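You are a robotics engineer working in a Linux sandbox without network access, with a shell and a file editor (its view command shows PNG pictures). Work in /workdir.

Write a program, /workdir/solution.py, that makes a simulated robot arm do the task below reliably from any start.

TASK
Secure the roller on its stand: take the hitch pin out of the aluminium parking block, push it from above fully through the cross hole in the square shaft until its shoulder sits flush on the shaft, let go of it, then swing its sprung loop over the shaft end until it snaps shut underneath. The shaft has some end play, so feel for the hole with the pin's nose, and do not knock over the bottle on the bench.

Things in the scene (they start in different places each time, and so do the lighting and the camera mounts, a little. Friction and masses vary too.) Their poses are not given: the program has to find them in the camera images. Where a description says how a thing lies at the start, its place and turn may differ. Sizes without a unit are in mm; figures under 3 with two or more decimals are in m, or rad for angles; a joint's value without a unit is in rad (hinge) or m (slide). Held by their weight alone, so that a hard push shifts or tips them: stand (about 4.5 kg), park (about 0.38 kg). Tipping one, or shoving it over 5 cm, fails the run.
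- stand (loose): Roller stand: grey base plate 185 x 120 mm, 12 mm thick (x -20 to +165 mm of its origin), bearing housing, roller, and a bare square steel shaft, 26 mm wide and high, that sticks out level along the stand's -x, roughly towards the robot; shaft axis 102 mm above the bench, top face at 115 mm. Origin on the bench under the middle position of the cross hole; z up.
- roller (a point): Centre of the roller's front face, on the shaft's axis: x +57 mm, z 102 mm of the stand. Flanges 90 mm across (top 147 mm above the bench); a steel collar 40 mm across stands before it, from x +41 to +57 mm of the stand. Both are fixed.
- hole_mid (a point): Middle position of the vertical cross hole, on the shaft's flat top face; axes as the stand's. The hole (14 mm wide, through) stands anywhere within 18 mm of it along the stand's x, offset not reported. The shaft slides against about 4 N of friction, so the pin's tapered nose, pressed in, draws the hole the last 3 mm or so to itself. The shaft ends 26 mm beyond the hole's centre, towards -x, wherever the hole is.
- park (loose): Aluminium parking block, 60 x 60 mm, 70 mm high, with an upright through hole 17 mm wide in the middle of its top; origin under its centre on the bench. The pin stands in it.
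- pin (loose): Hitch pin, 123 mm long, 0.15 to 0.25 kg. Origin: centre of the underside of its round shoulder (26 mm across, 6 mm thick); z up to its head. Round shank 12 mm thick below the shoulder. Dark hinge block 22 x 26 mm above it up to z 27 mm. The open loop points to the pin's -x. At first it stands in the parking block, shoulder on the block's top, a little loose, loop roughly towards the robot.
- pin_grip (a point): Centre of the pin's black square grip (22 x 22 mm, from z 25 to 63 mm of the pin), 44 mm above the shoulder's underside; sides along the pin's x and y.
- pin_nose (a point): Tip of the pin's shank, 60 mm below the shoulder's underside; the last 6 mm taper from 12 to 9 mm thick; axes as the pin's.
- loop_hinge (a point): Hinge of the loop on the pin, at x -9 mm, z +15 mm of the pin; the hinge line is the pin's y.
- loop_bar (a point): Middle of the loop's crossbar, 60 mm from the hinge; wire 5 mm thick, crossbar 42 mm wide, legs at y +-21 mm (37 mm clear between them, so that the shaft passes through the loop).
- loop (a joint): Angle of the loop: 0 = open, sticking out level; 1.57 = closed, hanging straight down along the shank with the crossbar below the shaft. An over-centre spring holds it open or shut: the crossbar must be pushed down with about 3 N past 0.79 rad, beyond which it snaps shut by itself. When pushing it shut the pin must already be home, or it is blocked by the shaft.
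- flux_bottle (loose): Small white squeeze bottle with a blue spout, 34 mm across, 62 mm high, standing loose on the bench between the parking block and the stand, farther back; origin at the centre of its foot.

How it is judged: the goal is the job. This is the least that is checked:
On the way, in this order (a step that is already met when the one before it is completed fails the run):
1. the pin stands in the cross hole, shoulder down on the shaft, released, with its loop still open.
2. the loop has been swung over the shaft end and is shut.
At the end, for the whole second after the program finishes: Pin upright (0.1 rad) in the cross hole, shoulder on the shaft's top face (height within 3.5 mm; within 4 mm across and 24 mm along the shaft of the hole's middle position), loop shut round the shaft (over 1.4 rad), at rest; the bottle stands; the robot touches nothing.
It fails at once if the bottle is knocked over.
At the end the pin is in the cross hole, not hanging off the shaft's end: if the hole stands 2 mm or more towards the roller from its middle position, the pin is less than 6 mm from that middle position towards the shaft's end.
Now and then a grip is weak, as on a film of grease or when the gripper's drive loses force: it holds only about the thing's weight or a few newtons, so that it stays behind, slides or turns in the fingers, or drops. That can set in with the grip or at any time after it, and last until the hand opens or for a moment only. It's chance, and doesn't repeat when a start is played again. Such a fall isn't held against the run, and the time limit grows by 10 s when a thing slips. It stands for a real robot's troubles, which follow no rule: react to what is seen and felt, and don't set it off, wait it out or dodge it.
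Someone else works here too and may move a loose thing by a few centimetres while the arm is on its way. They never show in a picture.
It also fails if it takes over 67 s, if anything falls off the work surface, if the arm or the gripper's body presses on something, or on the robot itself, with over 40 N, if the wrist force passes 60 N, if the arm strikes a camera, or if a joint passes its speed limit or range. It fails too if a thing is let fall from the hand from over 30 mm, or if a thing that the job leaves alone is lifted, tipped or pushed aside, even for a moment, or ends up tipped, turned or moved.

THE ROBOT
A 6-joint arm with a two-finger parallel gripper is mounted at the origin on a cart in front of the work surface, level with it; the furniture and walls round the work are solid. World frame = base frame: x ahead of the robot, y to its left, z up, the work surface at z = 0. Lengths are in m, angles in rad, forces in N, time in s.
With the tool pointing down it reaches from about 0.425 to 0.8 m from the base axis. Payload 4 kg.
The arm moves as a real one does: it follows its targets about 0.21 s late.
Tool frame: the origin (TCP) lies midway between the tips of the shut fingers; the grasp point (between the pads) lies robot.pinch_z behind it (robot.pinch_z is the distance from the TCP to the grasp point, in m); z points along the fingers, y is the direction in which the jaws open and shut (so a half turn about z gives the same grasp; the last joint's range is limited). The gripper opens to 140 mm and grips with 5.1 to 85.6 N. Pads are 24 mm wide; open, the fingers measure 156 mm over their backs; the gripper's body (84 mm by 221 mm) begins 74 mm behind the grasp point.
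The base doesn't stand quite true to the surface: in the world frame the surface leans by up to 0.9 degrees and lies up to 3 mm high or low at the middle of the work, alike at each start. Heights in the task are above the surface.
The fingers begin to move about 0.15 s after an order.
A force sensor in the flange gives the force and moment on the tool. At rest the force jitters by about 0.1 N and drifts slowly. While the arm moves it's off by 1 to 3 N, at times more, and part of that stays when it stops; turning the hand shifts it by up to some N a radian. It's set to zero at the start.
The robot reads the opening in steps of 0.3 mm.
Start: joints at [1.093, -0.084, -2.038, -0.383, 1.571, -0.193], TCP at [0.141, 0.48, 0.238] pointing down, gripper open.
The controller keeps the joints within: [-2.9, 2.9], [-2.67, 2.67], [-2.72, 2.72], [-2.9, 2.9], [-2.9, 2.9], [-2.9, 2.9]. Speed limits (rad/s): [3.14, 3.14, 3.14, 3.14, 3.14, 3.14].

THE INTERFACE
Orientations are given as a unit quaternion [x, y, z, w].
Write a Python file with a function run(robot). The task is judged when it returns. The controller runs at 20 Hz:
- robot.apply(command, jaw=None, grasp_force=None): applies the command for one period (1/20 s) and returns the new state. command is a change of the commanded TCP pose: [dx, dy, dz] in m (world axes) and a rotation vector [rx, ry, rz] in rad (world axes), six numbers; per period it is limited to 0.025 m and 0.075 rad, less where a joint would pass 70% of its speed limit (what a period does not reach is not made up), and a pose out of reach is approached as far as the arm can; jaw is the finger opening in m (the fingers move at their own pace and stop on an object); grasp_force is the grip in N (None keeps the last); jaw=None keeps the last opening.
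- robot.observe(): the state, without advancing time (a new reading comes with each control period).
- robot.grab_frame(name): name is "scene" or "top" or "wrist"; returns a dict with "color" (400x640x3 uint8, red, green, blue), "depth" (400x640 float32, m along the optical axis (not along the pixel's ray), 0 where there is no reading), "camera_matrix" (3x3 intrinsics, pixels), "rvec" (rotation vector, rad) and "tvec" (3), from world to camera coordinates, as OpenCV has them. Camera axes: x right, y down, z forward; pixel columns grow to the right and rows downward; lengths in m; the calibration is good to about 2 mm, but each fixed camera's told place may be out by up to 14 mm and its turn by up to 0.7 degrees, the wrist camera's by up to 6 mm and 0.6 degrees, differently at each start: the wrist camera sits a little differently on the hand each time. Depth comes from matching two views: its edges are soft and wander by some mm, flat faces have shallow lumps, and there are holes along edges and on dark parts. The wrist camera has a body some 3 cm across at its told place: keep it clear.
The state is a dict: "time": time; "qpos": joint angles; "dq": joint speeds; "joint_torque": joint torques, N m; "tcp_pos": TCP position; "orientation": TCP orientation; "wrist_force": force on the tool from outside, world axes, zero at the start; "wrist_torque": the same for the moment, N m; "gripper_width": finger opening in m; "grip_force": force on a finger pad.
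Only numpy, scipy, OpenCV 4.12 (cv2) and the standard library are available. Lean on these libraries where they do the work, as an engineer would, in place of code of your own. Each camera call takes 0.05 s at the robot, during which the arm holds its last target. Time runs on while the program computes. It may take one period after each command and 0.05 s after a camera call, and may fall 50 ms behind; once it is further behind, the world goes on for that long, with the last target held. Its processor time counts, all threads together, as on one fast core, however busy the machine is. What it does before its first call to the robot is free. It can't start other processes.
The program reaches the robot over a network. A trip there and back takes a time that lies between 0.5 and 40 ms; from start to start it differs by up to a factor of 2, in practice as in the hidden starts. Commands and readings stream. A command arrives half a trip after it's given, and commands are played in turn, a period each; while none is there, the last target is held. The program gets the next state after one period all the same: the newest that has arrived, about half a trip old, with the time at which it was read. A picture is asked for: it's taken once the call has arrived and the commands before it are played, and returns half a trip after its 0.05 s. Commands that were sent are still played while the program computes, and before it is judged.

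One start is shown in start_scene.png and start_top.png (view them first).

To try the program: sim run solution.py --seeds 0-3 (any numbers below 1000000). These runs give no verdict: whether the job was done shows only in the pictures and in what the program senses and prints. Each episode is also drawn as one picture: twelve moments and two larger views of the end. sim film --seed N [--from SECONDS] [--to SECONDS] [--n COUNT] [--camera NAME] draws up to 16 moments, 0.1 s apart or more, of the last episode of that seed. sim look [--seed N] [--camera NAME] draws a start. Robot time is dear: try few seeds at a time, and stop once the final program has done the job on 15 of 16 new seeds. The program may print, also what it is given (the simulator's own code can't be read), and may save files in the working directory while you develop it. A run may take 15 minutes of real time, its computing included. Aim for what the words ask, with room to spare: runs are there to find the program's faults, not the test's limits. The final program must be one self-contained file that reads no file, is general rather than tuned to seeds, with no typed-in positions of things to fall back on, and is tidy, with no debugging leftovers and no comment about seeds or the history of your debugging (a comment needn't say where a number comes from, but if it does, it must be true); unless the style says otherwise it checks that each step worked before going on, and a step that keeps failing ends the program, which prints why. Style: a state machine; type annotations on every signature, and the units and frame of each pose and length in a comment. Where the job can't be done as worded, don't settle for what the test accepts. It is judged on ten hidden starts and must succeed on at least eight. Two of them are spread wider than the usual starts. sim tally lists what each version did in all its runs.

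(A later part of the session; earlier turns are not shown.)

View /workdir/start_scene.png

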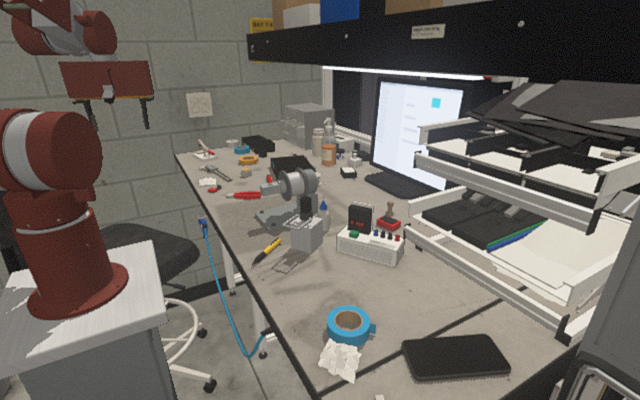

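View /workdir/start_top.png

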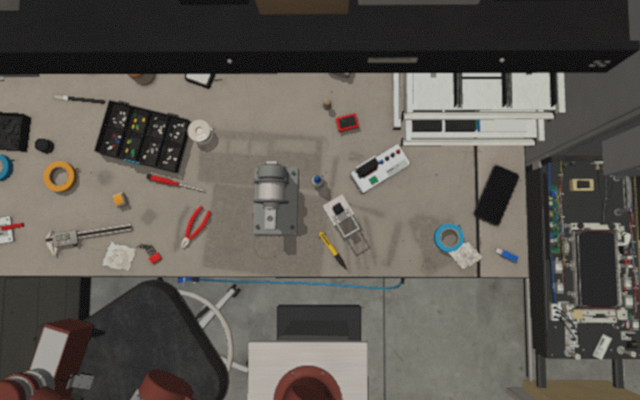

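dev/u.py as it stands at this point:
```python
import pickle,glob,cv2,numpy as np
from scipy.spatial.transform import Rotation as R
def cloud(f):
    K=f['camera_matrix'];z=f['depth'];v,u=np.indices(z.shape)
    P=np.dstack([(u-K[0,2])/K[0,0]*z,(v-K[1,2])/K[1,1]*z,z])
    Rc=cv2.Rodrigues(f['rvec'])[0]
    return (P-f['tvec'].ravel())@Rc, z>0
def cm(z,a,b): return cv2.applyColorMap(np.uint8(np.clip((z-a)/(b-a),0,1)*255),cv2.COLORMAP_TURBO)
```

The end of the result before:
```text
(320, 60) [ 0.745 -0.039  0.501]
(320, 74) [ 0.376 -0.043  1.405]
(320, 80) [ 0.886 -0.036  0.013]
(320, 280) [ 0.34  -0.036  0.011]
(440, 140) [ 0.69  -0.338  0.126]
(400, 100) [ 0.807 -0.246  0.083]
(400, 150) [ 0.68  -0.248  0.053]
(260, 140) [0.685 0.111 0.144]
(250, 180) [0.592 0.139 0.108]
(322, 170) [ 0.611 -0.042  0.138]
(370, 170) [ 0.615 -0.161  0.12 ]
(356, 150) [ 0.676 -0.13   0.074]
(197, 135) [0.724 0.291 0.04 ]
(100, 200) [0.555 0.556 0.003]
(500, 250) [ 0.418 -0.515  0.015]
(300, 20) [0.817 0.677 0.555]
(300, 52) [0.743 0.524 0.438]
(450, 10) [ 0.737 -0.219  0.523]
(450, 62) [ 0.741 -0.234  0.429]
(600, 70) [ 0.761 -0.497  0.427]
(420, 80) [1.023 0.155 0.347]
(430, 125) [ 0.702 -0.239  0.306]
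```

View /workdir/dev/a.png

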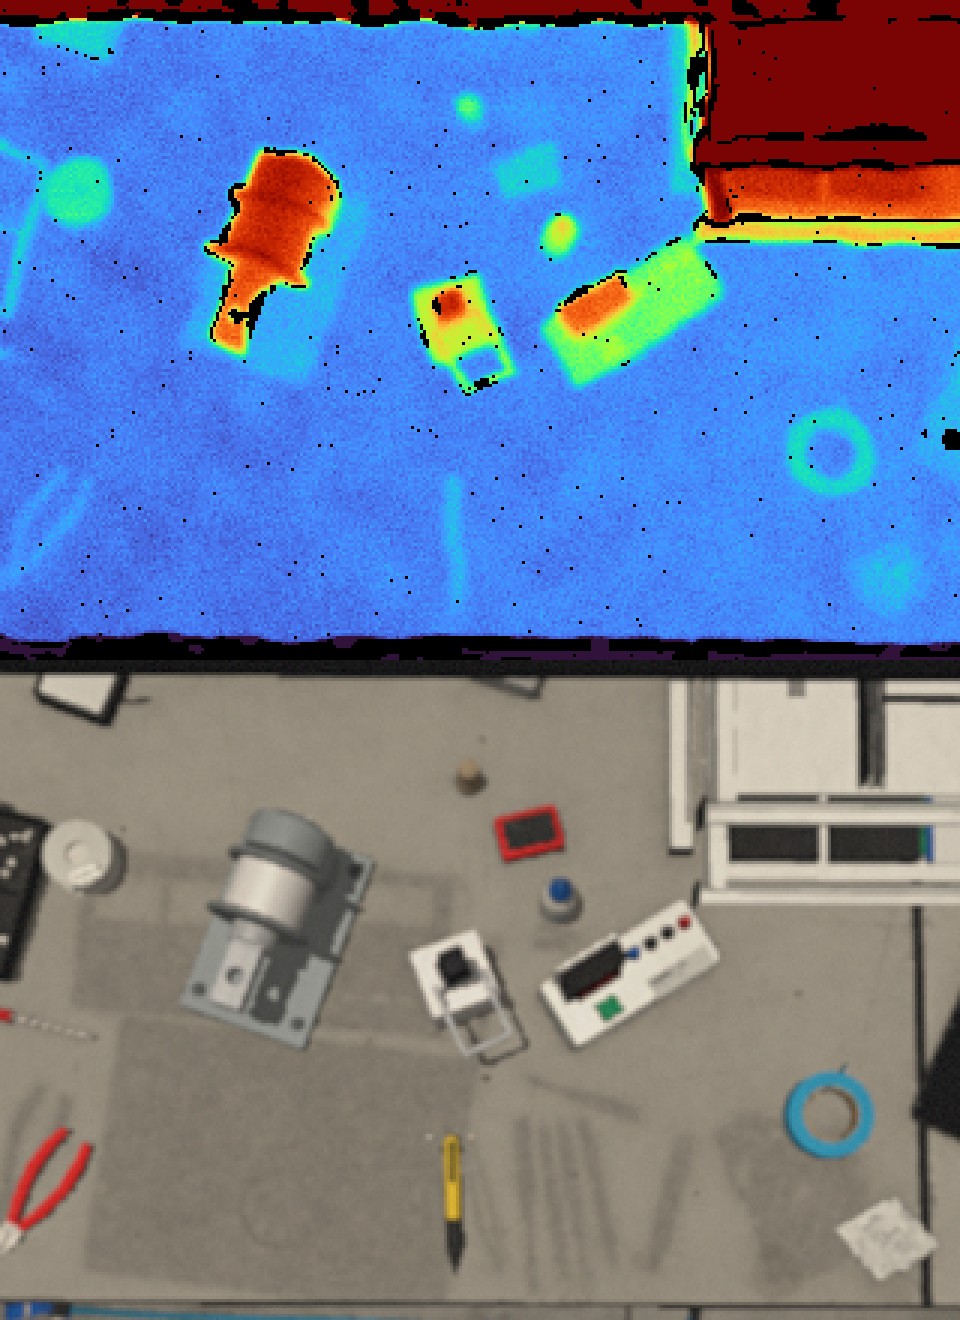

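```bash
cd /workdir; cat > dev/cap1.py <<'E'
import numpy as np, pickle
from scipy.spatial.transform import Rotation as R
def down(yaw,tilt=0): return R.from_euler('z',yaw)*R.from_euler('y',tilt)*R.from_euler('x',np.pi)
def run(robot):
    log=[];fr={}
    def ap(d,**k):
        s=robot.apply(d,**k);log.append((np.array(d),s));return s
    def move(p,r,T,n=12):
        s=robot.observe();dp=np.array(p)-s['tcp_pos'];dr=(r*R.from_quat(s['orientation']).inv()).as_rotvec()
        N=int(T*20);t=np.linspace(0,1,N+1);u=t*t*(3-2*t)
        for k in np.diff(u): ap(np.r_[dp*k,dr*k])
        for i in range(n): s=ap(np.zeros(6))
        print(round(s['time'],2),'err',((s['tcp_pos']-p)*1e3).round(1),(R.from_quat(s['orientation'])*r.inv()).as_rotvec().round(4),s['wrist_force'].round(1),s['qpos'].round(2))
    def shot(n): fr[n]=(robot.grab_frame('wrist'),robot.observe())
    move([.48,.25,.25],down(0.2),2,0)
    move([.58,.14,.22],down(-.35),1.2);shot('s1')
    move([.60,.135,.16],down(-.35),.8);shot('s2')
    move([.56,.15,.16],down(-.35),.8);shot('s3')
    move([.58,.14,.22],down(-.35),.8,0)
    move([.59,-.04,.22],down(.38),1.2);shot('p1')
    move([.59,-.04,.16],down(.38),.8);shot('p2')
    ap(np.zeros(6),jaw=.05)
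    for i in range(20): ap(np.zeros(6))
    shot('p3')
    ap(np.zeros(6),jaw=0)
    for i in range(20): ap(np.zeros(6))
    shot('p4'); fr['sc']=(robot.grab_frame('scene'),robot.observe())
    move([.42,.0,.2],down(.0,-.3),1.5);shot('q');fr['sc2']=(robot.grab_frame('scene'),robot.observe())
    move([.36,.0,.15],down(.0,-.3),1.)
    pickle.dump((log,fr),open('/workdir/dev/c1.pkl','wb'))
E
sim run dev/cap1.py --seeds 0; cat > dev/v2.py <<'E'
from u import *
log,fr=pickle.load(open('dev/c1.pkl','rb'))
for o,ns in(('a',['s1','s2','s3']),('b',['p1','p2','p4'])):
  rows=[]
  for n in ns:
    f=fr[n][0];P,m=cloud(f);h=cm(P[...,2],-.02,.18);h[~m]=0
    rows.append(np.hstack([f['color'][...,::-1],h]))
  cv2.imwrite(f'dev/{o}.png',np.vstack(rows))
E
python3 dev/v2.py
```

View /workdir/dev/a.png

View /workdir/dev/b.png

```text
seed 0: ran (18.37 s)
  peaks (forces smoothed over 0.04 s; joint_speed as a share of its limit): {'wrist_N': 0.87, 'joint_speed': 0.4}
  printed:
    0.0 err [-341.2  225.5  -17.4] [-0.0077  0.0125  1.085 ] [0. 0. 0.] [ 1.09 -0.08 -2.05 -0.38  1.57 -0.19]
    3.79 err [13.2 -7.9  1.2] [-0.0005 -0.0014 -0.0406] [ 3.4 -5.7 -0.1] [ 0.06  0.27 -1.7  -0.41  1.57  0.45]
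    5.26 err [ 0.2 -0.3  0.2] [ 0.     -0.0004 -0.0006] [ 3.6 -6.   0.3] [ 0.06  0.39 -1.77 -0.59  1.57  0.42]
    6.72 err [ 0.  -0.1 -0.3] [-0.      0.0004 -0.0002] [ 4.2 -5.8  0.2] [ 0.1   0.29 -1.9  -0.63  1.57  0.45]
    6.79 err [-20.    9.9 -60.3] [ 0.      0.0004 -0.0002] [ 4.  -5.6  0. ] [ 0.1   0.29 -1.9  -0.63  1.57  0.45]
    9.39 err [ 3.2 -1.8 10.9] [-0.0015  0.0013  0.0001] [ 3.2 -1.9  0.1] [-0.23  0.22 -1.73 -0.38  1.57 -0.61]
    10.86 err [ 0.2 -0.4  0.3] [-0.0003 -0.0005 -0.0002] [ 3.4 -2.4  0.5] [-0.23  0.32 -1.86 -0.61  1.57 -0.61]
    15.32 err [ 0.1 -0.1  0.1] [-0.0001  0.      0.    ] [ 3.9 -4.2  1.6] [-0.28 -0.39 -2.7  -1.02  1.65 -0.27]
    17.06 err [44.8 -1.3 32.8] [0.0035 0.0456 0.0012] [ 4.  -3.8  1.4] [-0.29 -0.41 -2.72 -0.98  1.65 -0.28]
seed 0 drawn, picture: /workdir/pics/film_2_0.png
1 run
```

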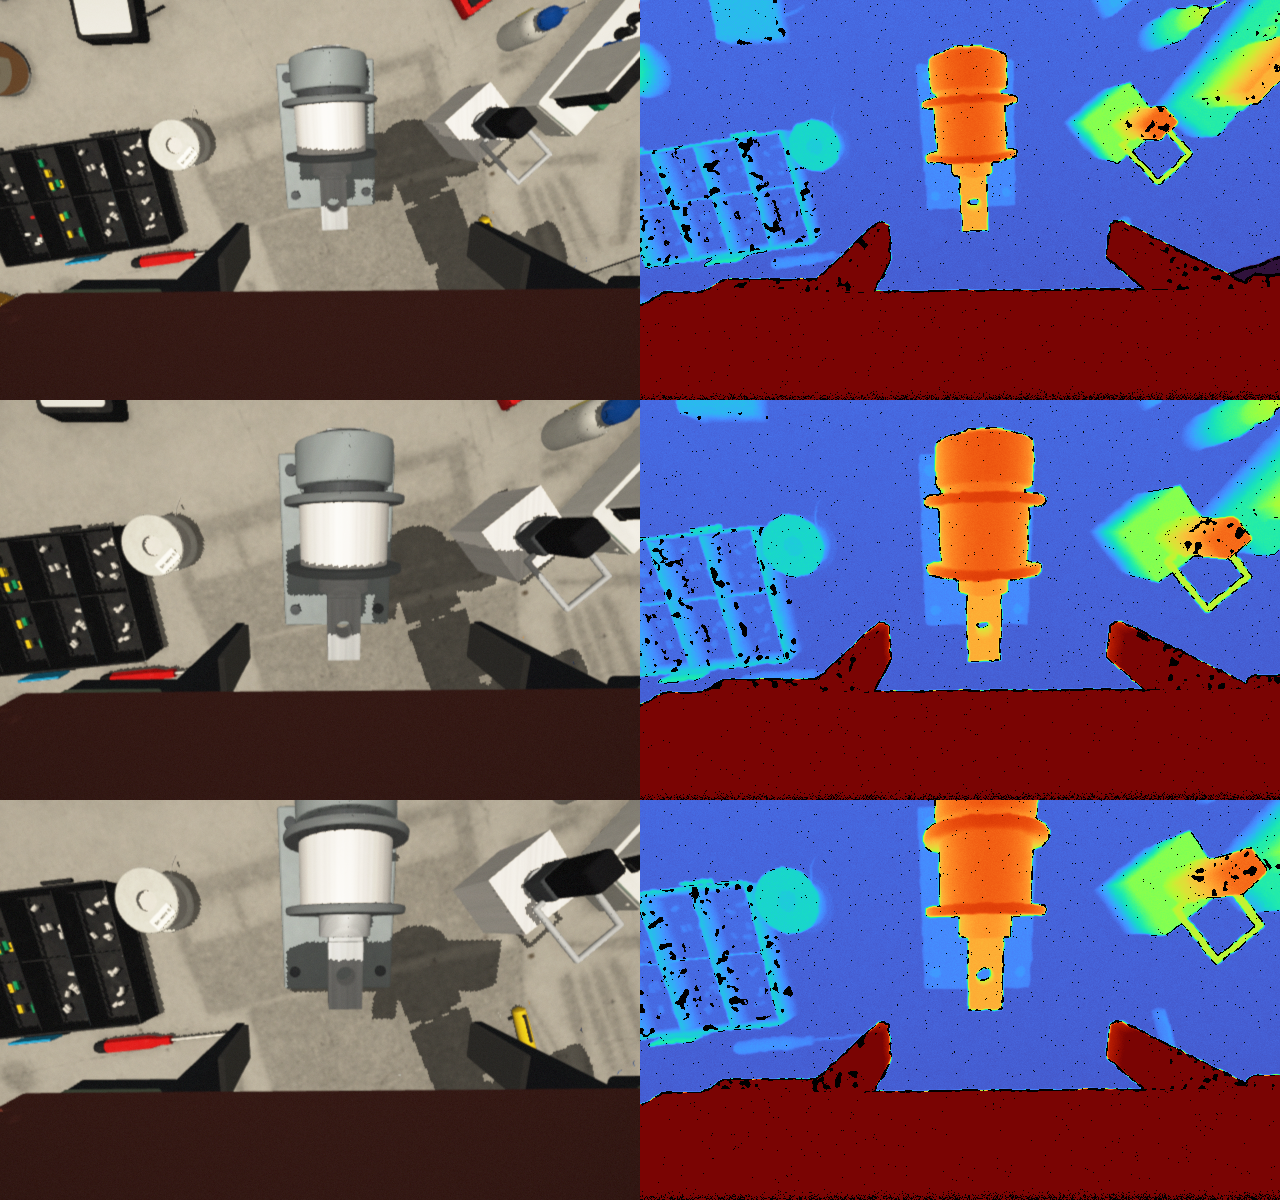

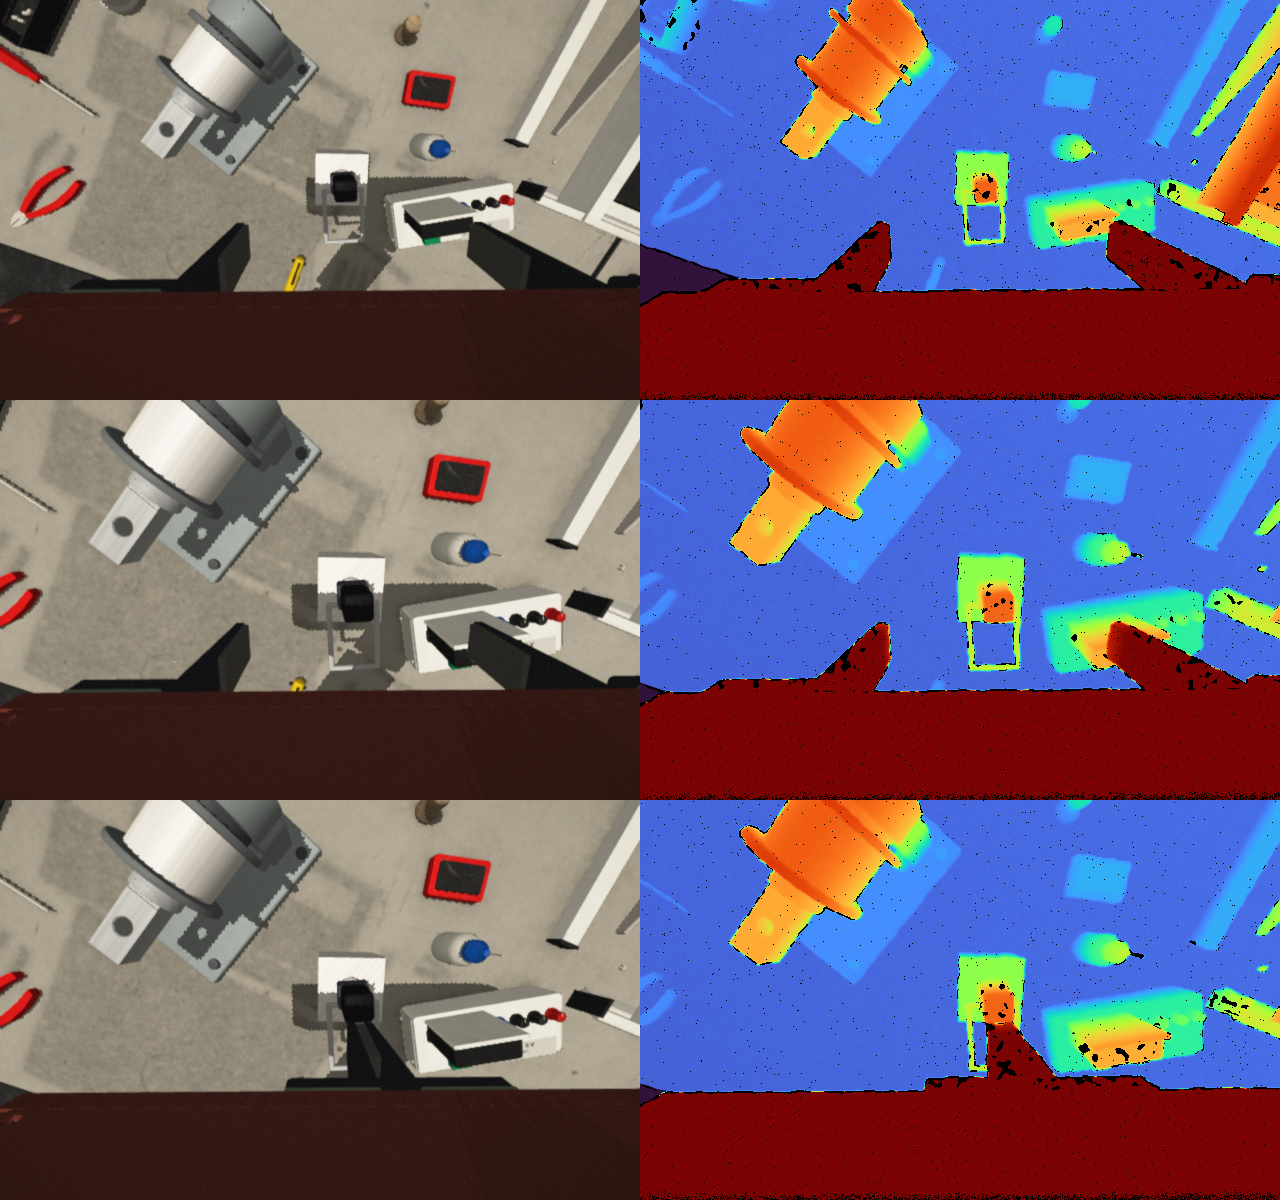

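```bash
cd /workdir; cat > dev/v3.py <<'E'
from u import *
log,fr=pickle.load(open('dev/c1.pkl','rb'))
for n in ['s1','s2','s3','p1','p2','p3']:
    f,s=fr[n];P,m=cloud(f)
    q=P[m&(abs(P[...,2])<.008)][::20];A=np.c_[q[:,0]-.6,q[:,1],np.ones(len(q))]
    k=np.ones(len(q),bool)
    for i in range(5):
        c=np.linalg.lstsq(A[k],q[k,2],rcond=None)[0];k=abs(A@c-q[:,2])<.002
    h=P[...,2]-((P[...,0]-.6)*c[0]+P[...,1]*c[1]+c[2])
    print(n,c.round(4),(A@c-q[:,2])[k].std())
    if n[0]=='p':
        k=m&(h>.125)&(h<.14)&(np.hypot(P[...,0]-.61,P[...,1]+.04)<.04);print(' grip',P[k].mean(0),np.median(h[k]))
        k=m&(h>.065)&(h<.075)&(np.hypot(P[...,0]-.61,P[...,1]+.04)<.05);print(' blk',cv2.minAreaRect(np.float32(P[k][:,:2]*1000)),np.median(h[k]))
    else:
        k=m&(h>.110)&(h<.118)&(np.hypot(P[...,0]-.595,P[...,1]-.135)<.035);print(' shaft',cv2.minAreaRect(np.float32(P[k][:,:2]*1000)),np.median(h[k]))
rows=[]
for n in['s1','p2']:
    f,s=fr[n];P,m=cloud(f);T=(P-s['tcp_pos'])@R.from_quat(s['orientation']).as_matrix()
    for a in (T[...,2],):
        h=cm(a,-.04,.02);h[~m]=0
        rows.append(np.hstack([cv2.resize(x[205:300,a:b],None,fx=5,fy=5,interpolation=0) for x in(f['color'][...,::-1],h) for a,b in((190,260),(460,530))]))
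    k=m&(T[...,2]<.02)&(T[...,2]>-.06)
    im=np.zeros((475,1400,3),np.uint8)
    for x,y,z in T[k]:
        cv2.circle(im,(int(450+y*5000),int(120-z*5000)),0,(255,255,255));cv2.circle(im,(int(1150+x*5000),int(120-z*5000)),0,(255,255,0) if y>0 else(0,255,255))
    for y in(-.0703,.0703,-.078,.078):cv2.line(im,(int(450+y*5000),120),(int(450+y*5000),400),(0,0,255))
    cv2.rectangle(im,(1090,120),(1210,400),(0,0,255))
rows.append(im)
cv2.imwrite('dev/a.png',np.vstack(rows))
for d,s in log[36:85:2]: print(round(s['time'],2),(d[:3]*1e3).round(1),(s['tcp_pos']*1e3).round(1),s['wrist_force'].round(1),s['wrist_torque'].round(2))
print([round(s['gripper_width']*1e3) for d,s in log if s['gripper_width']<.14][:50])
E
python3 dev/v3.py
```

View /workdir/dev/a.png

```text
s1 [ 0.0084 -0.0017  0.0033] 0.0008137315290008343
 shaft ((593.9801025390625, 138.7255859375), (35.45224380493164, 65.68133544921875), 76.80038452148438) 0.11472527076877868
s2 [ 0.0081 -0.0017  0.0032] 0.0007626552568845573
 shaft ((597.7435302734375, 142.852783203125), (36.52034378051758, 67.75725555419922), 64.55887603759766) 0.11482115255305382
s3 [ 0.0082 -0.0016  0.003 ] 0.0007544524521708098
 shaft ((596.4583129882812, 140.1482696533203), (36.0035400390625, 69.09010314941406), 71.67308807373047) 0.11481077870941027
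p1 [ 0.0033 -0.003   0.0047] 0.0007966185020874585
 grip [ 0.6004623  -0.04064109  0.13675396] 0.13243029217467842
 blk ((597.2520751953125, -42.46781921386719), (65.12480926513672, 60.22945785522461), 20.55208396911621) 0.0700555356637735
p2 [ 0.0034 -0.003   0.0046] 0.0007365003490396435
 grip [ 0.60091632 -0.04077405  0.13681767] 0.13261798362277225
 blk ((598.49853515625, -42.764461517333984), (64.32608032226562, 59.76873016357422), 21.762948989868164) 0.06999526936627165
p3 [ 0.0033 -0.0031  0.0046] 0.0007315455146968555
 grip [ 0.60112799 -0.0398281   0.1368415 ] 0.13261284914944996
 blk ((598.15673828125, -43.281005859375), (63.93871307373047, 58.86112976074219), 21.70213508605957) 0.06995081650537123
1.84 [ 4.1 -2.7  0.2] [450.4 274.5 253.7] [ 3.7 -2.9 -0.2] [-0.15 -0.14 -0.02]
1.94 [ 1.8 -1.2  0.1] [463.6 265.8 254.4] [ 4.6 -3.1 -0.3] [-0.14 -0.15 -0.05]
2.04 [ 0.6 -0.6 -0.2] [473.  259.9 255. ] [ 4.4 -3.2 -0.2] [-0.16 -0.16 -0.03]
2.14 [ 2.6 -2.9 -0.8] [478.2 256.5 255.3] [ 3.6 -2.6 -0.1] [-0.12 -0.12 -0.03]
2.24 [ 4.2 -4.7 -1.3] [481.8 253.6 255.1] [ 3.1 -2.9  0.4] [-0.09 -0.08 -0.03]
2.34 [ 5.5 -6.  -1.7] [487.1 248.4 253.7] [ 3.5 -2.3 -0.1] [-0.1  -0.08 -0.03]
2.44 [ 6.4 -7.  -2. ] [495.  240.1 251.6] [ 3.2 -2.3 -0.4] [-0.1  -0.08 -0.04]
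2.54 [ 6.8 -7.5 -2.1] [505.3 229.  248.5] [ 2.3 -3.4  0.1] [-0.11 -0.08 -0.04]
2.64 [ 6.9 -7.6 -2.2] [517.1 215.9 244.7] [ 3.6 -3.6 -0.2] [-0.14 -0.1  -0.05]
2.74 [ 6.6 -7.3 -2.1] [530.1 201.7 240.6] [ 3.9 -3.3 -1. ] [-0.16 -0.11 -0.04]
2.84 [ 6.  -6.6 -1.9] [543.5 186.9 236.2] [ 3.7 -4.7 -0. ] [-0.19 -0.12 -0.06]
2.94 [ 4.9 -5.4 -1.5] [556.5 172.3 231.9] [ 4.6 -4.5 -0.1] [-0.2  -0.15 -0.06]
3.04 [ 3.5 -3.8 -1.1] [568.4 158.9 227.9] [ 3.8 -5.3  0.6] [-0.21 -0.15 -0.05]
3.14 [ 1.6 -1.8 -0.5] [578.4 147.4 224.5] [ 4. -6. -0.] [-0.26 -0.16 -0.07]
3.24 [0. 0. 0.] [585.8 139.  222. ] [ 4.2 -6.4 -0.2] [-0.27 -0.17 -0.07]
3.34 [0. 0. 0.] [590.1 134.7 221.2] [ 3.9 -6.4 -0.4] [-0.28 -0.14 -0.06]
3.44 [0. 0. 0.] [592.  133.2 221.2] [ 3.5 -5.8 -0. ] [-0.25 -0.12 -0.06]
3.54 [0. 0. 0.] [592.7 132.7 221.3] [ 3.4 -5.7 -0.2] [-0.22 -0.12 -0.07]
3.64 [0. 0. 0.] [593.  132.4 221.3] [ 3.3 -5.8 -0.4] [-0.23 -0.12 -0.07]
3.74 [0. 0. 0.] [593.1 132.2 221.2] [ 3.2 -5.8 -0.2] [-0.24 -0.12 -0.06]
3.91 [ 0.1  0.  -0.7] [593.3 131.9 221.2] [ 3.5 -5.6 -0.3] [-0.23 -0.12 -0.05]
4.01 [ 0.3  0.1 -3. ] [593.5 131.9 221.1] [ 3.3 -5.4 -0.1] [-0.23 -0.11 -0.06]
4.11 [ 0.5  0.2 -4.6] [594.6 131.9 220.4] [ 3.7 -5.7  0.9] [-0.23 -0.11 -0.06]
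4.21 [ 0.6  0.3 -5.5] [595.  132.  215.1] [ 4.  -6.   0.8] [-0.23 -0.12 -0.06]
4.31 [ 0.6  0.3 -5.7] [595.4 132.1 206.3] [ 3.7 -5.9 -0.2] [-0.23 -0.13 -0.06]
[138, 130, 120, 109, 98, 87, 76, 65, 55, 52, 51, 50, 50, 50, 50, 50, 50, 50, 50, 50, 50, 48, 39, 29, 19, 8, 3, 1, 0, 0, 0, 0, 0, 0, 0, 0, 0, 0, 0, 0, 0, 0, 0, 0, 0, 0, 0, 0, 0, 0]
```

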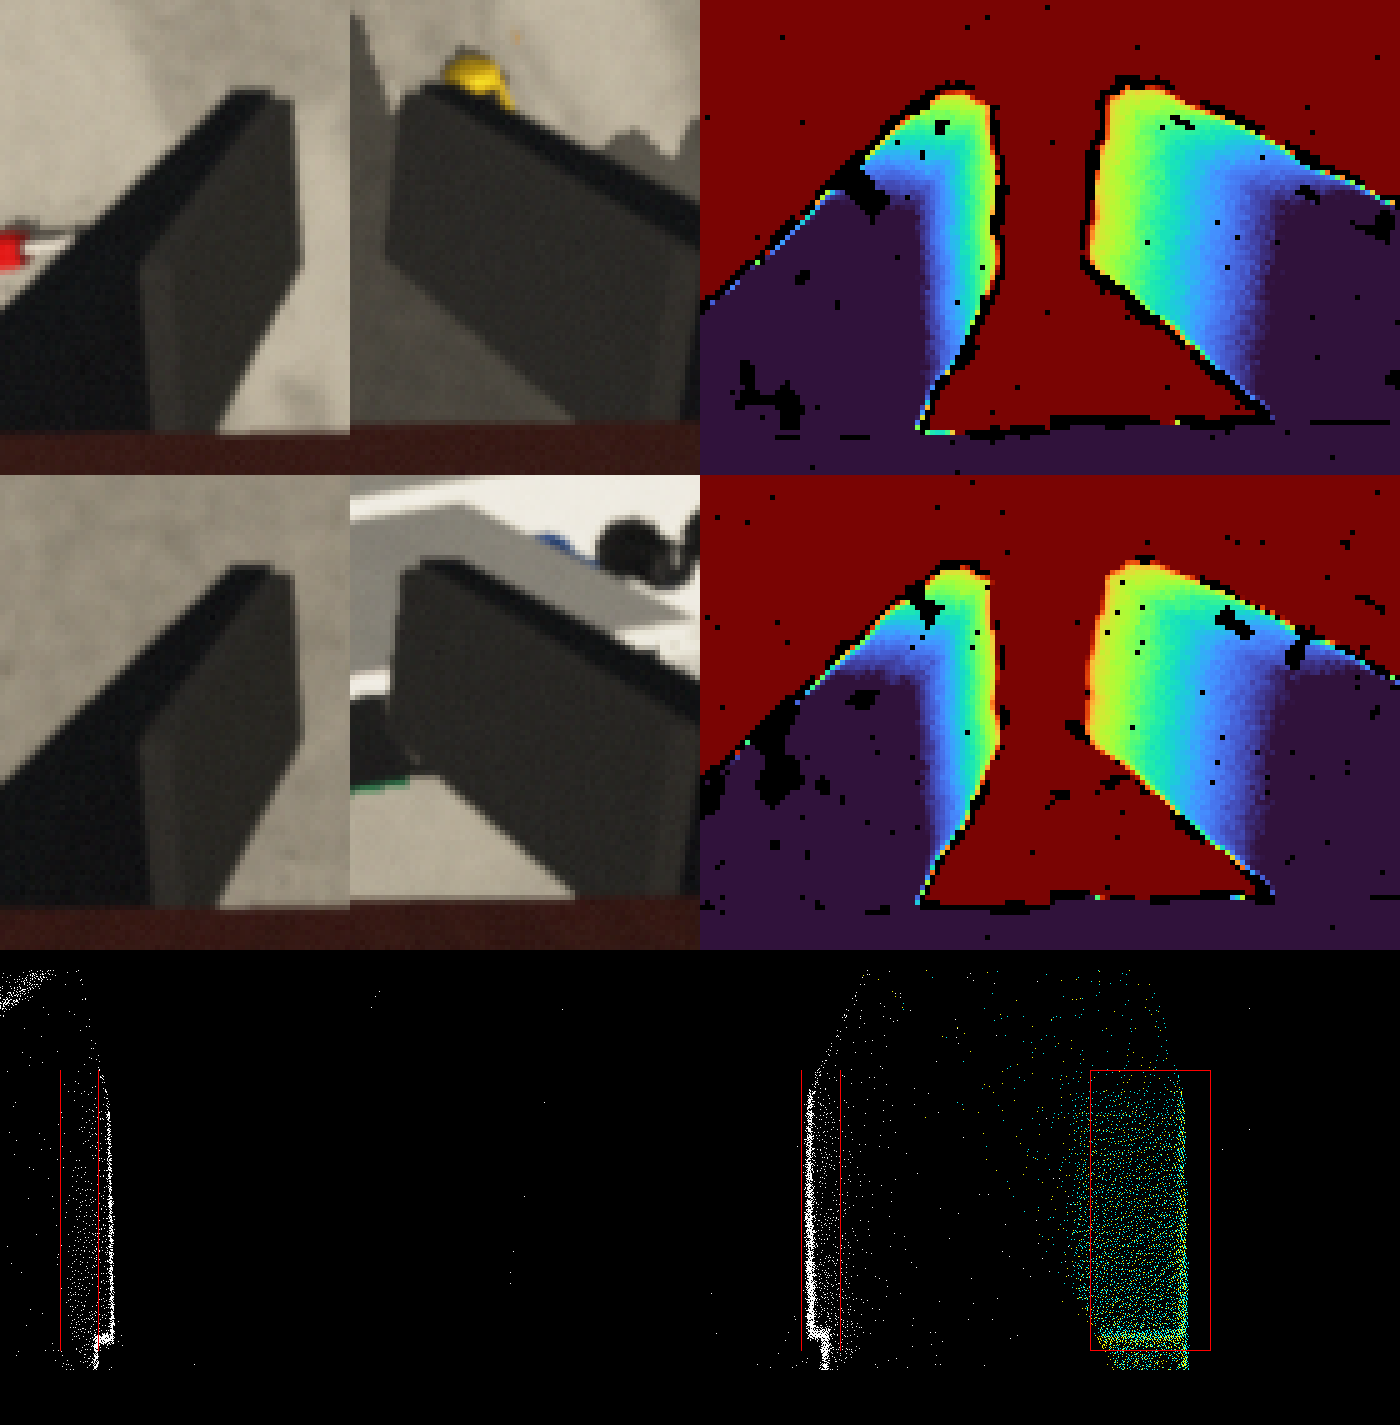

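```bash
cd /workdir; cat > dev/cap2.py <<'E'
import numpy as np, pickle
from scipy.spatial.transform import Rotation as R
def down(yaw,tilt=0): return R.from_euler('z',yaw)*R.from_euler('y',tilt)*R.from_euler('x',np.pi)
def run(robot):
    log=[];fr={}
    def ap(d,**k):
        s=robot.apply(d,**k);log.append((np.array(d),s));return s
    def move(p,r,T,n=12):
        s=robot.observe();dp=np.array(p)-s['tcp_pos'];dr=(r*R.from_quat(s['orientation']).inv()).as_rotvec()
        N=int(T*20);t=np.linspace(0,1,N+1);u=t*t*(3-2*t)
        for k in np.diff(u): ap(np.r_[dp*k,dr*k])
        for i in range(n): s=ap(np.zeros(6))
        print(round(s['time'],2),'err',((s['tcp_pos']-p)*1e3).round(1),(R.from_quat(s['orientation'])*r.inv()).as_rotvec().round(4),s['wrist_force'].round(1),s['gripper_width'],s['grip_force'])
    def shot(n): fr[n]=(robot.grab_frame('wrist'),robot.observe())
    def wait(n,**k):
        for i in range(n): ap(np.zeros(6),**k)
    r=down(.38);off=r.apply([.0055,-.0021,0])
    p=np.array([.6008,-.0407,0])+off
    move(p+[0,0,.2],r,2.5);shot('a');wait(1,jaw=.05)
    move(p+[0,0,.106],r,1.);shot('b');wait(14,jaw=0,grasp_force=40);shot('c')
    move(p+[0,0,.24],r,1.2);shot('d')
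    r=down(-.35);off=r.apply([.0055,-.0021,0]);h=np.array([.594,.139,0])+off
    move(h+r.apply([-.045,.0235,0])+[0,0,.24],r,1.5);shot('e')
    move(h+r.apply([.014,0,0])+[0,0,.217],r,1);shot('f')
    f0=robot.observe()['wrist_force']
    for i in range(50):
        s=ap([0,0,-.0003,0,0,0]);print(round(s['time'],2),(s['tcp_pos']*1e3).round(2),(s['wrist_force']-f0).round(1))
        if (s['wrist_force']-f0)[2]>3:break
    for i in range(14):
        s=ap(np.zeros(6));print('h',round(s['time'],2),(s['tcp_pos']*1e3).round(2),(s['wrist_force']-f0).round(1))
    shot('g')
    pickle.dump((log,fr),open('/workdir/dev/c2.pkl','wb'))
E
sim run dev/cap2.py --seeds 0; cat > dev/v4.py <<'E'
from u import *
log,fr=pickle.load(open('dev/c2.pkl','rb'))
rows=[]
for n in 'def':
    f,s=fr[n];P,m=cloud(f);T=(P-s['tcp_pos'])@R.from_quat(s['orientation']).as_matrix()
    h=cm(T[...,2],-.04,.14);h[~m]=0
    im=np.zeros((540,400,3),np.uint8)
    k=m&(T[...,2]<.13)&(T[...,2]>-.05)&(abs(T[...,1]-.002)<.009)
    for x,y,z in T[k]: cv2.circle(im,(int(150+x*3000),int(150+z*3000)),0,(255,255,255))
    rows.append(np.hstack([cv2.resize(x[150:285,290:410],None,fx=4,fy=4,interpolation=0) for x in(f['color'][...,::-1],h)]+[im]))
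cv2.imwrite('dev/a.png',np.vstack(rows))
log,fr=pickle.load(open('dev/c1.pkl','rb'))
f,s=fr['s1'];P,m=cloud(f);Q=R.from_euler('z',.35).apply(P[m]-[.594,.139,.0033]);Q[:,2]-=(P[m][:,0]-.6)*.0084
im=np.zeros((1200,1100,3),np.uint8)
k=(abs(Q[:,1])<.08)&(Q[:,0]>-.06)&(Q[:,0]<.2)&(Q[:,2]<.17)
for x,y,z in Q[k]:
    cv2.circle(im,(int(240+x*4000),int(300-y*4000)),2,[int(c) for c in cm(np.array([[z]]),0,.16)[0,0]],-1)
    if abs(y)<.008: cv2.circle(im,(int(240+x*4000),int(1190-z*3600)),0,(255,255,255))
cv2.imwrite('dev/b.png',im)
for x in np.arange(-.03,.18,.005):
    k=(abs(Q[:,0]-x)<.002)&(abs(Q[:,1])<.06);q=Q[k];hi=q[q[:,2]>.1]
    if len(hi):print(round(x*1e3),(np.percentile(hi[:,2],85)*1e3).round(),(hi[:,1].min()*1e3).round(),(hi[:,1].max()*1e3).round())
E
python3 dev/v4.py
```

View /workdir/dev/a.png

View /workdir/dev/b.png

```text
seed 0: ran (15.02 s)
  peaks (forces smoothed over 0.04 s; joint_speed as a share of its limit): {'wrist_N': 7.14, 'joint_speed': 0.31}
  printed:
    3.09 err [1.9 4.6 5.9] [ 0.0026 -0.0137  0.0007] [ 3.4 -1.9 -0.1] 0.14052900000000002 0.0
    4.81 err [ 0.3 -0.2  0.4] [-0.0001 -0.0007 -0.0003] [ 3.1 -2.5  0.1] 0.049876000000000004 0.0
    7.44 err [-0.2 -0.2 -0.4] [ 0.0002  0.0006 -0.0004] [ 3.3 -2.4 -2.2] 0.022242 39.41282641867158
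    9.61 err [ 0.2 -0.   0.6] [-0.0003 -0.0007  0.0002] [ 4.1 -6.1 -1.7] 0.022242 39.41303941191521
    11.28 err [-0.1  0.2 -0.1] [-0.0003  0.0002  0.0003] [ 3.2 -5.8 -2. ] 0.022242 39.41275478167732
    11.39 [612.93 134.48 216.83] [-0.  -0.3  0.4]
    11.44 [612.95 134.43 216.8 ] [-0.1 -0.3  0.1]
    11.49 [612.98 134.43 216.75] [-0.2 -0.2  0.2]
    11.54 [613.12 134.45 216.77] [ 0.  -0.2  0.1]
    11.59 [613.24 134.45 216.71] [-0.  -0.   0.5]
    11.64 [613.39 134.44 216.68] [-0.2 -0.3  0.6]
    11.69 [613.48 134.48 216.55] [-0.1 -0.2  0.7]
    11.74 [613.42 134.48 216.2 ] [ 0.3 -0.4  0.5]
    11.79 [613.28 134.45 215.67] [ 0.4 -0.2  0. ]
    11.84 [613.15 134.45 215.21] [ 0.1 -0.4  0.3]
    11.89 [613.1  134.44 214.81] [ 0.8 -0.5  0.1]
    11.94 [613.07 134.45 214.51] [0.6 0.1 0.4]
    11.99 [613.08 134.45 214.23] [ 0.6 -0.1  0.5]
    12.04 [613.07 134.46 213.92] [ 0.4 -0.3  0.4]
    12.09 [613.05 134.44 213.61] [ 0.7 -0.1  0.6]
    12.14 [613.   134.45 213.24] [ 0.5 -0.2  0.3]
    12.19 [613.02 134.44 212.96] [ 0.4 -0.2  0.3]
    12.24 [613.   134.43 212.63] [ 0.4 -0.   0.4]
    12.29 [613.   134.45 212.34] [ 0.1 -0.   0.5]
    12.34 [613.   134.42 212.03] [ 0.3 -0.   0.6]
    12.39 [612.99 134.41 211.71] [0.3 0.  0.6]
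    12.44 [612.99 134.43 211.42] [0.1 0.3 0.6]
    12.49 [613.01 134.45 211.15] [0.4 0.1 0.8]
    12.54 [613.01 134.47 210.85] [ 0.4 -0.1  0.6]
    12.59 [613.   134.41 210.53] [0.3 0.2 0.5]
    12.64 [612.97 134.43 210.19] [0.4 0.  0.8]
    12.69 [612.97 134.44 209.91] [ 0.3 -0.1  0.6]
    12.74 [612.98 134.43 209.6 ] [ 0.5 -0.1  0.8]
    12.79 [613.   134.43 209.34] [0.1 0.3 1.8]
    12.84 [613.21 134.46 209.37] [0.5 0.  1.5]
    12.89 [613.35 134.46 209.33] [ 0.1 -0.2  2.4]
    12.94 [613.49 134.45 209.28] [-0.2 -0.4  3.8]
    h 12.99 [613.68 134.44 209.31] [-0.4 -0.5  5.3]
    h 13.04 [613.79 134.44 209.24] [-0.7 -0.5  6.5]
    h 13.09 [613.92 134.42 209.24] [-1.  -0.3  7.5]
    h 13.14 [614.02 134.43 209.29] [-1.2 -0.6  8.8]
    h 13.19 [614.07 134.4  209.22] [-1.2 -0.5  8.8]
    h 13.24 [614.12 134.46 209.24] [-1.3 -0.6  9.1]
    h 13.29 [614.11 134.44 209.19] [-1.6 -0.5  9.1]
    h 13.34 [614.15 134.42 209.22] [-1.6 -0.5  9.2]
    h 13.39 [614.16 134.44 209.24] [-1.4 -0.7  9.3]
    h 13.44 [614.15 134.43 209.22] [-1.8 -0.6  9.2]
    h 13.49 [614.15 134.43 209.22] [-1.8 -0.6  9.3]
    h 13.54 [614.15 134.43 209.2 ] [-1.8 -0.8  9.3]
    h 13.59 [614.13 134.44 209.21] [-1.7 -0.6  9.2]
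    h 13.64 [614.18 134.42 209.24] [-1.6 -0.8  9.1]
seed 0 drawn, picture: /workdir/pics/film_3_0.png
1 run
-30 115.0 -45.0 14.0
-25 115.0 -10.0 14.0
-20 115.0 -39.0 15.0
-15 115.0 -10.0 16.0
-10 115.0 -10.0 15.0
-5 115.0 -54.0 58.0
0 284.0 -50.0 60.0
5 290.0 -53.0 60.0
10 305.0 -55.0 53.0
15 316.0 -60.0 60.0
20 354.0 -60.0 60.0
25 355.0 -15.0 60.0
30 121.0 -15.0 22.0
35 130.0 -27.0 28.0
40 146.0 -41.0 48.0
45 139.0 -40.0 45.0
50 135.0 -28.0 36.0
55 135.0 -28.0 36.0
60 135.0 -31.0 37.0
65 135.0 -29.0 37.0
70 135.0 -29.0 37.0
75 135.0 -27.0 37.0
80 135.0 -27.0 37.0
85 135.0 -28.0 37.0
90 146.0 -41.0 49.0
95 140.0 -42.0 46.0
100 133.0 -26.0 36.0
105 137.0 -31.0 38.0
110 137.0 -30.0 40.0
115 137.0 -31.0 40.0
120 137.0 -31.0 39.0
125 137.0 -30.0 40.0
130 136.0 -31.0 40.0
135 125.0 -25.0 36.0
140 110.0 -14.0 16.0
```

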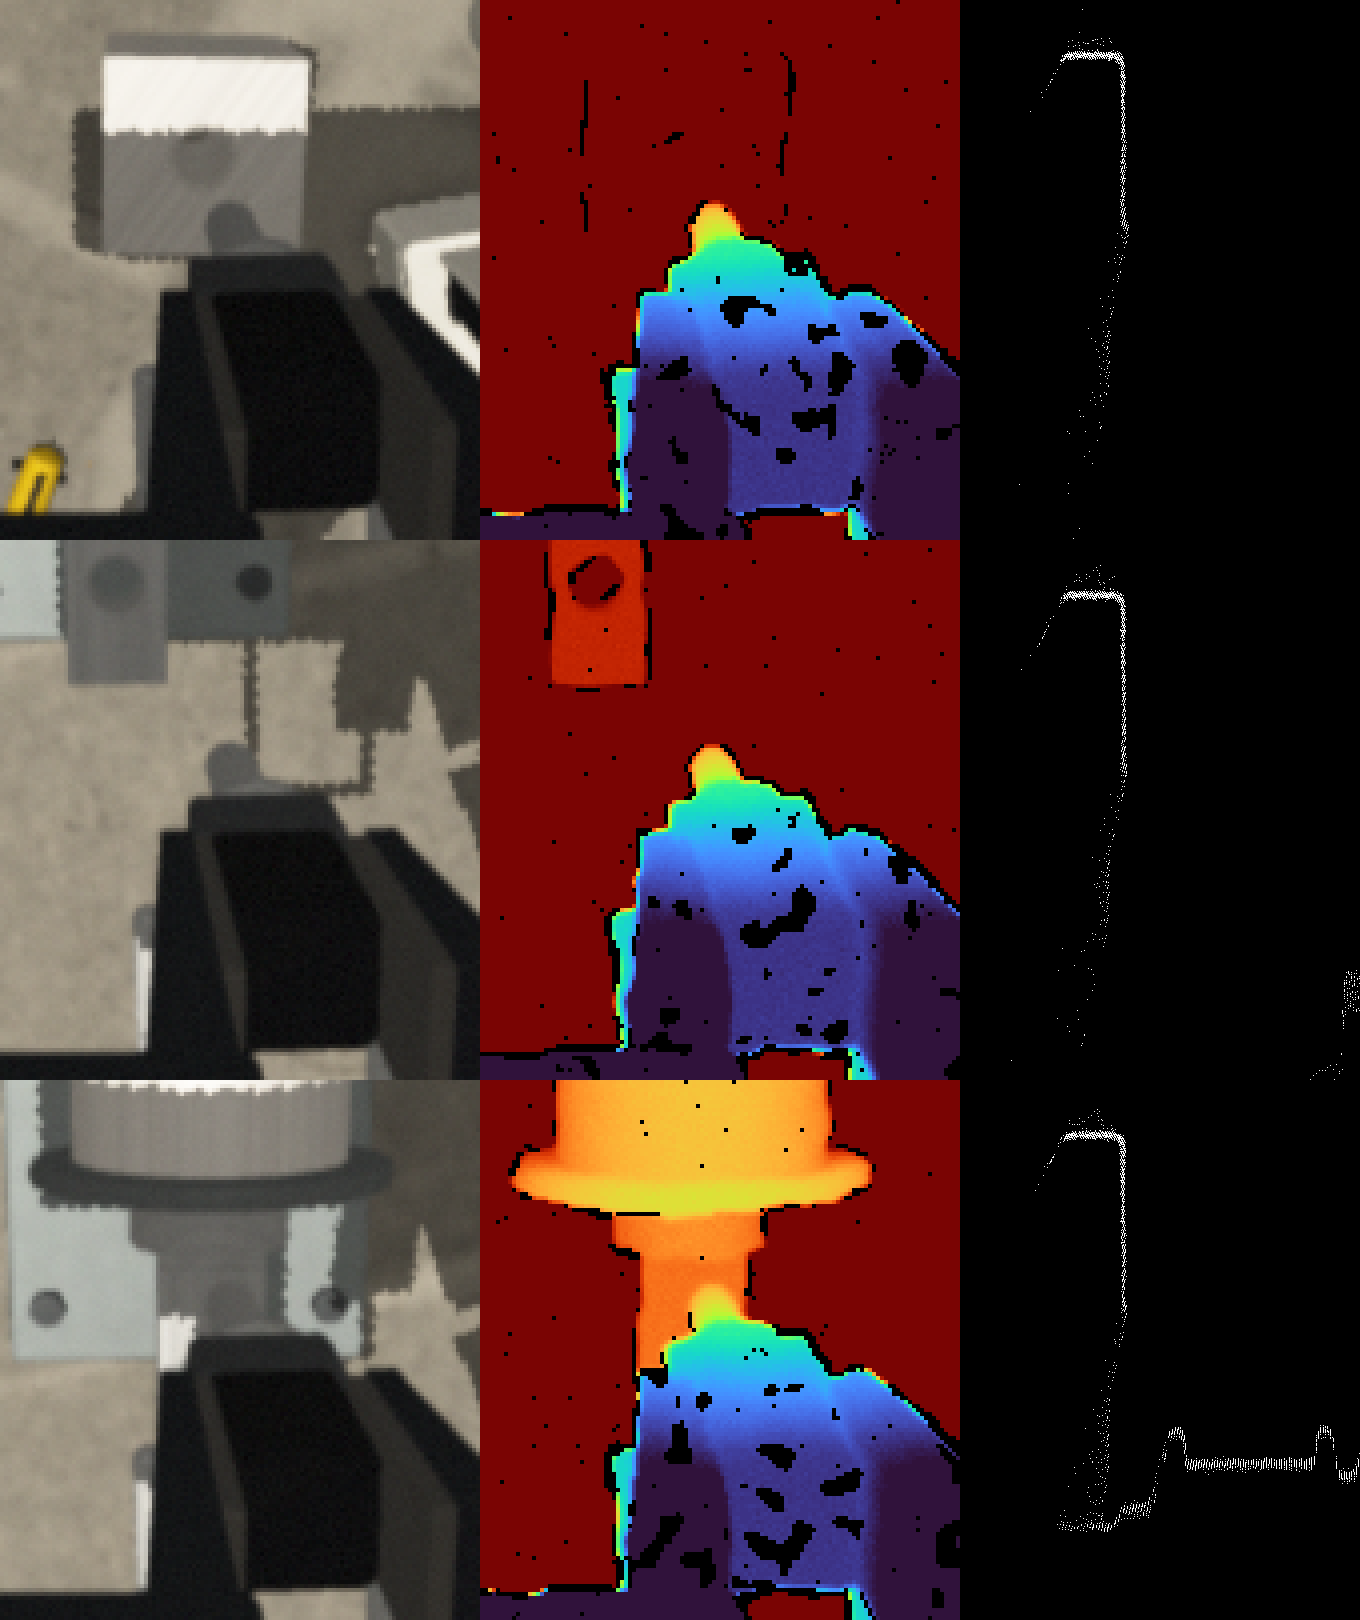

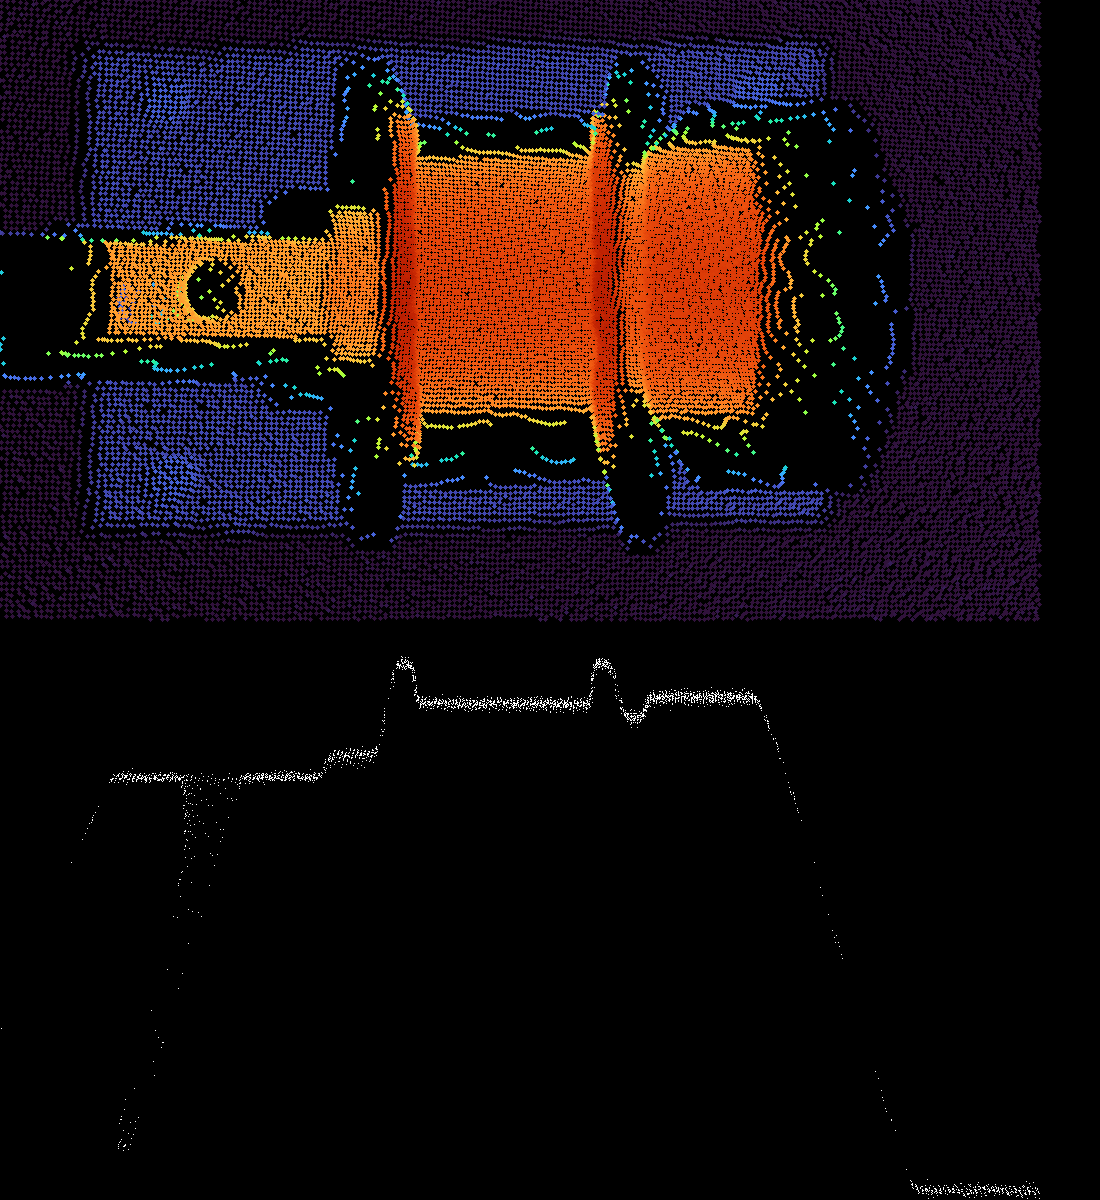

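```bash
cd /workdir; cat > dev/kin.py <<'E'
from u import *
from scipy.optimize import least_squares
S=[s for n in'12' for d,s in pickle.load(open(f'dev/c{n}.pkl','rb'))[0]]
q=np.array([s['qpos'] for s in S]);P=np.array([s['tcp_pos'] for s in S]);Z=R.from_quat([s['orientation'] for s in S]).as_matrix()[:,:,2]
def wrist(p,q):
    a=q[:,1];b=q[:,1]-q[:,2];c=b+q[:,3]
    r=p[0]+p[1]*np.sin(a)+p[2]*np.sin(b)+p[3]*np.sin(c);z=p[4]+p[1]*np.cos(a)+p[2]*np.cos(b)+p[3]*np.cos(c)
    return np.c_[r*np.cos(q[:,0])-p[5]*np.sin(q[:,0]),r*np.sin(q[:,0])+p[5]*np.cos(q[:,0]),z]
o=least_squares(lambda p:(wrist(p,q)+p[6]*Z-P).ravel(),[0,.4,.4,.1,.2,.1,.3]);p=o.x;print(p.round(4),o.fun.std())
for tilt in(0,.1,.2,.3):
  for z in(.08,.15,.22):
    def f(v):
        qq=np.array([[0,v[0],-2.68,np.pi/2-tilt-v[0]-2.68]]);w=wrist(p,qq)[0]+p[6]*np.array([np.sin(tilt),0,-np.cos(tilt)]);f.r=np.hypot(w[0],w[1]);return w[2]-z
    v=least_squares(f,[0.]).x;f(v);print(tilt,z,round(f.r,3),v.round(2))
E
python3 dev/kin.py; sim film --seed 0 --from 14 --n 1 --camera scene
```

View /workdir/pics/film_2_0.png

```text
[0.     0.3155 0.3128 0.2271 0.3016 0.0957 0.2605] 9.514469371619485e-17
0 0.08 0.378 [-0.03]
0 0.15 0.335 [-0.61]
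0 0.22 0.246 [-1.32]
0.1 0.08 0.406 [0.14]
0.1 0.15 0.38 [-0.38]
0.1 0.22 0.269 [-1.32]
0.2 0.08 0.428 [0.33]
0.2 0.15 0.417 [-0.17]
0.2 0.22 0.352 [-0.86]
0.3 0.08 0.442 [0.53]
0.3 0.15 0.445 [0.04]
0.3 0.22 0.408 [-0.52]
picture: /workdir/pics/part_0_0.png
```

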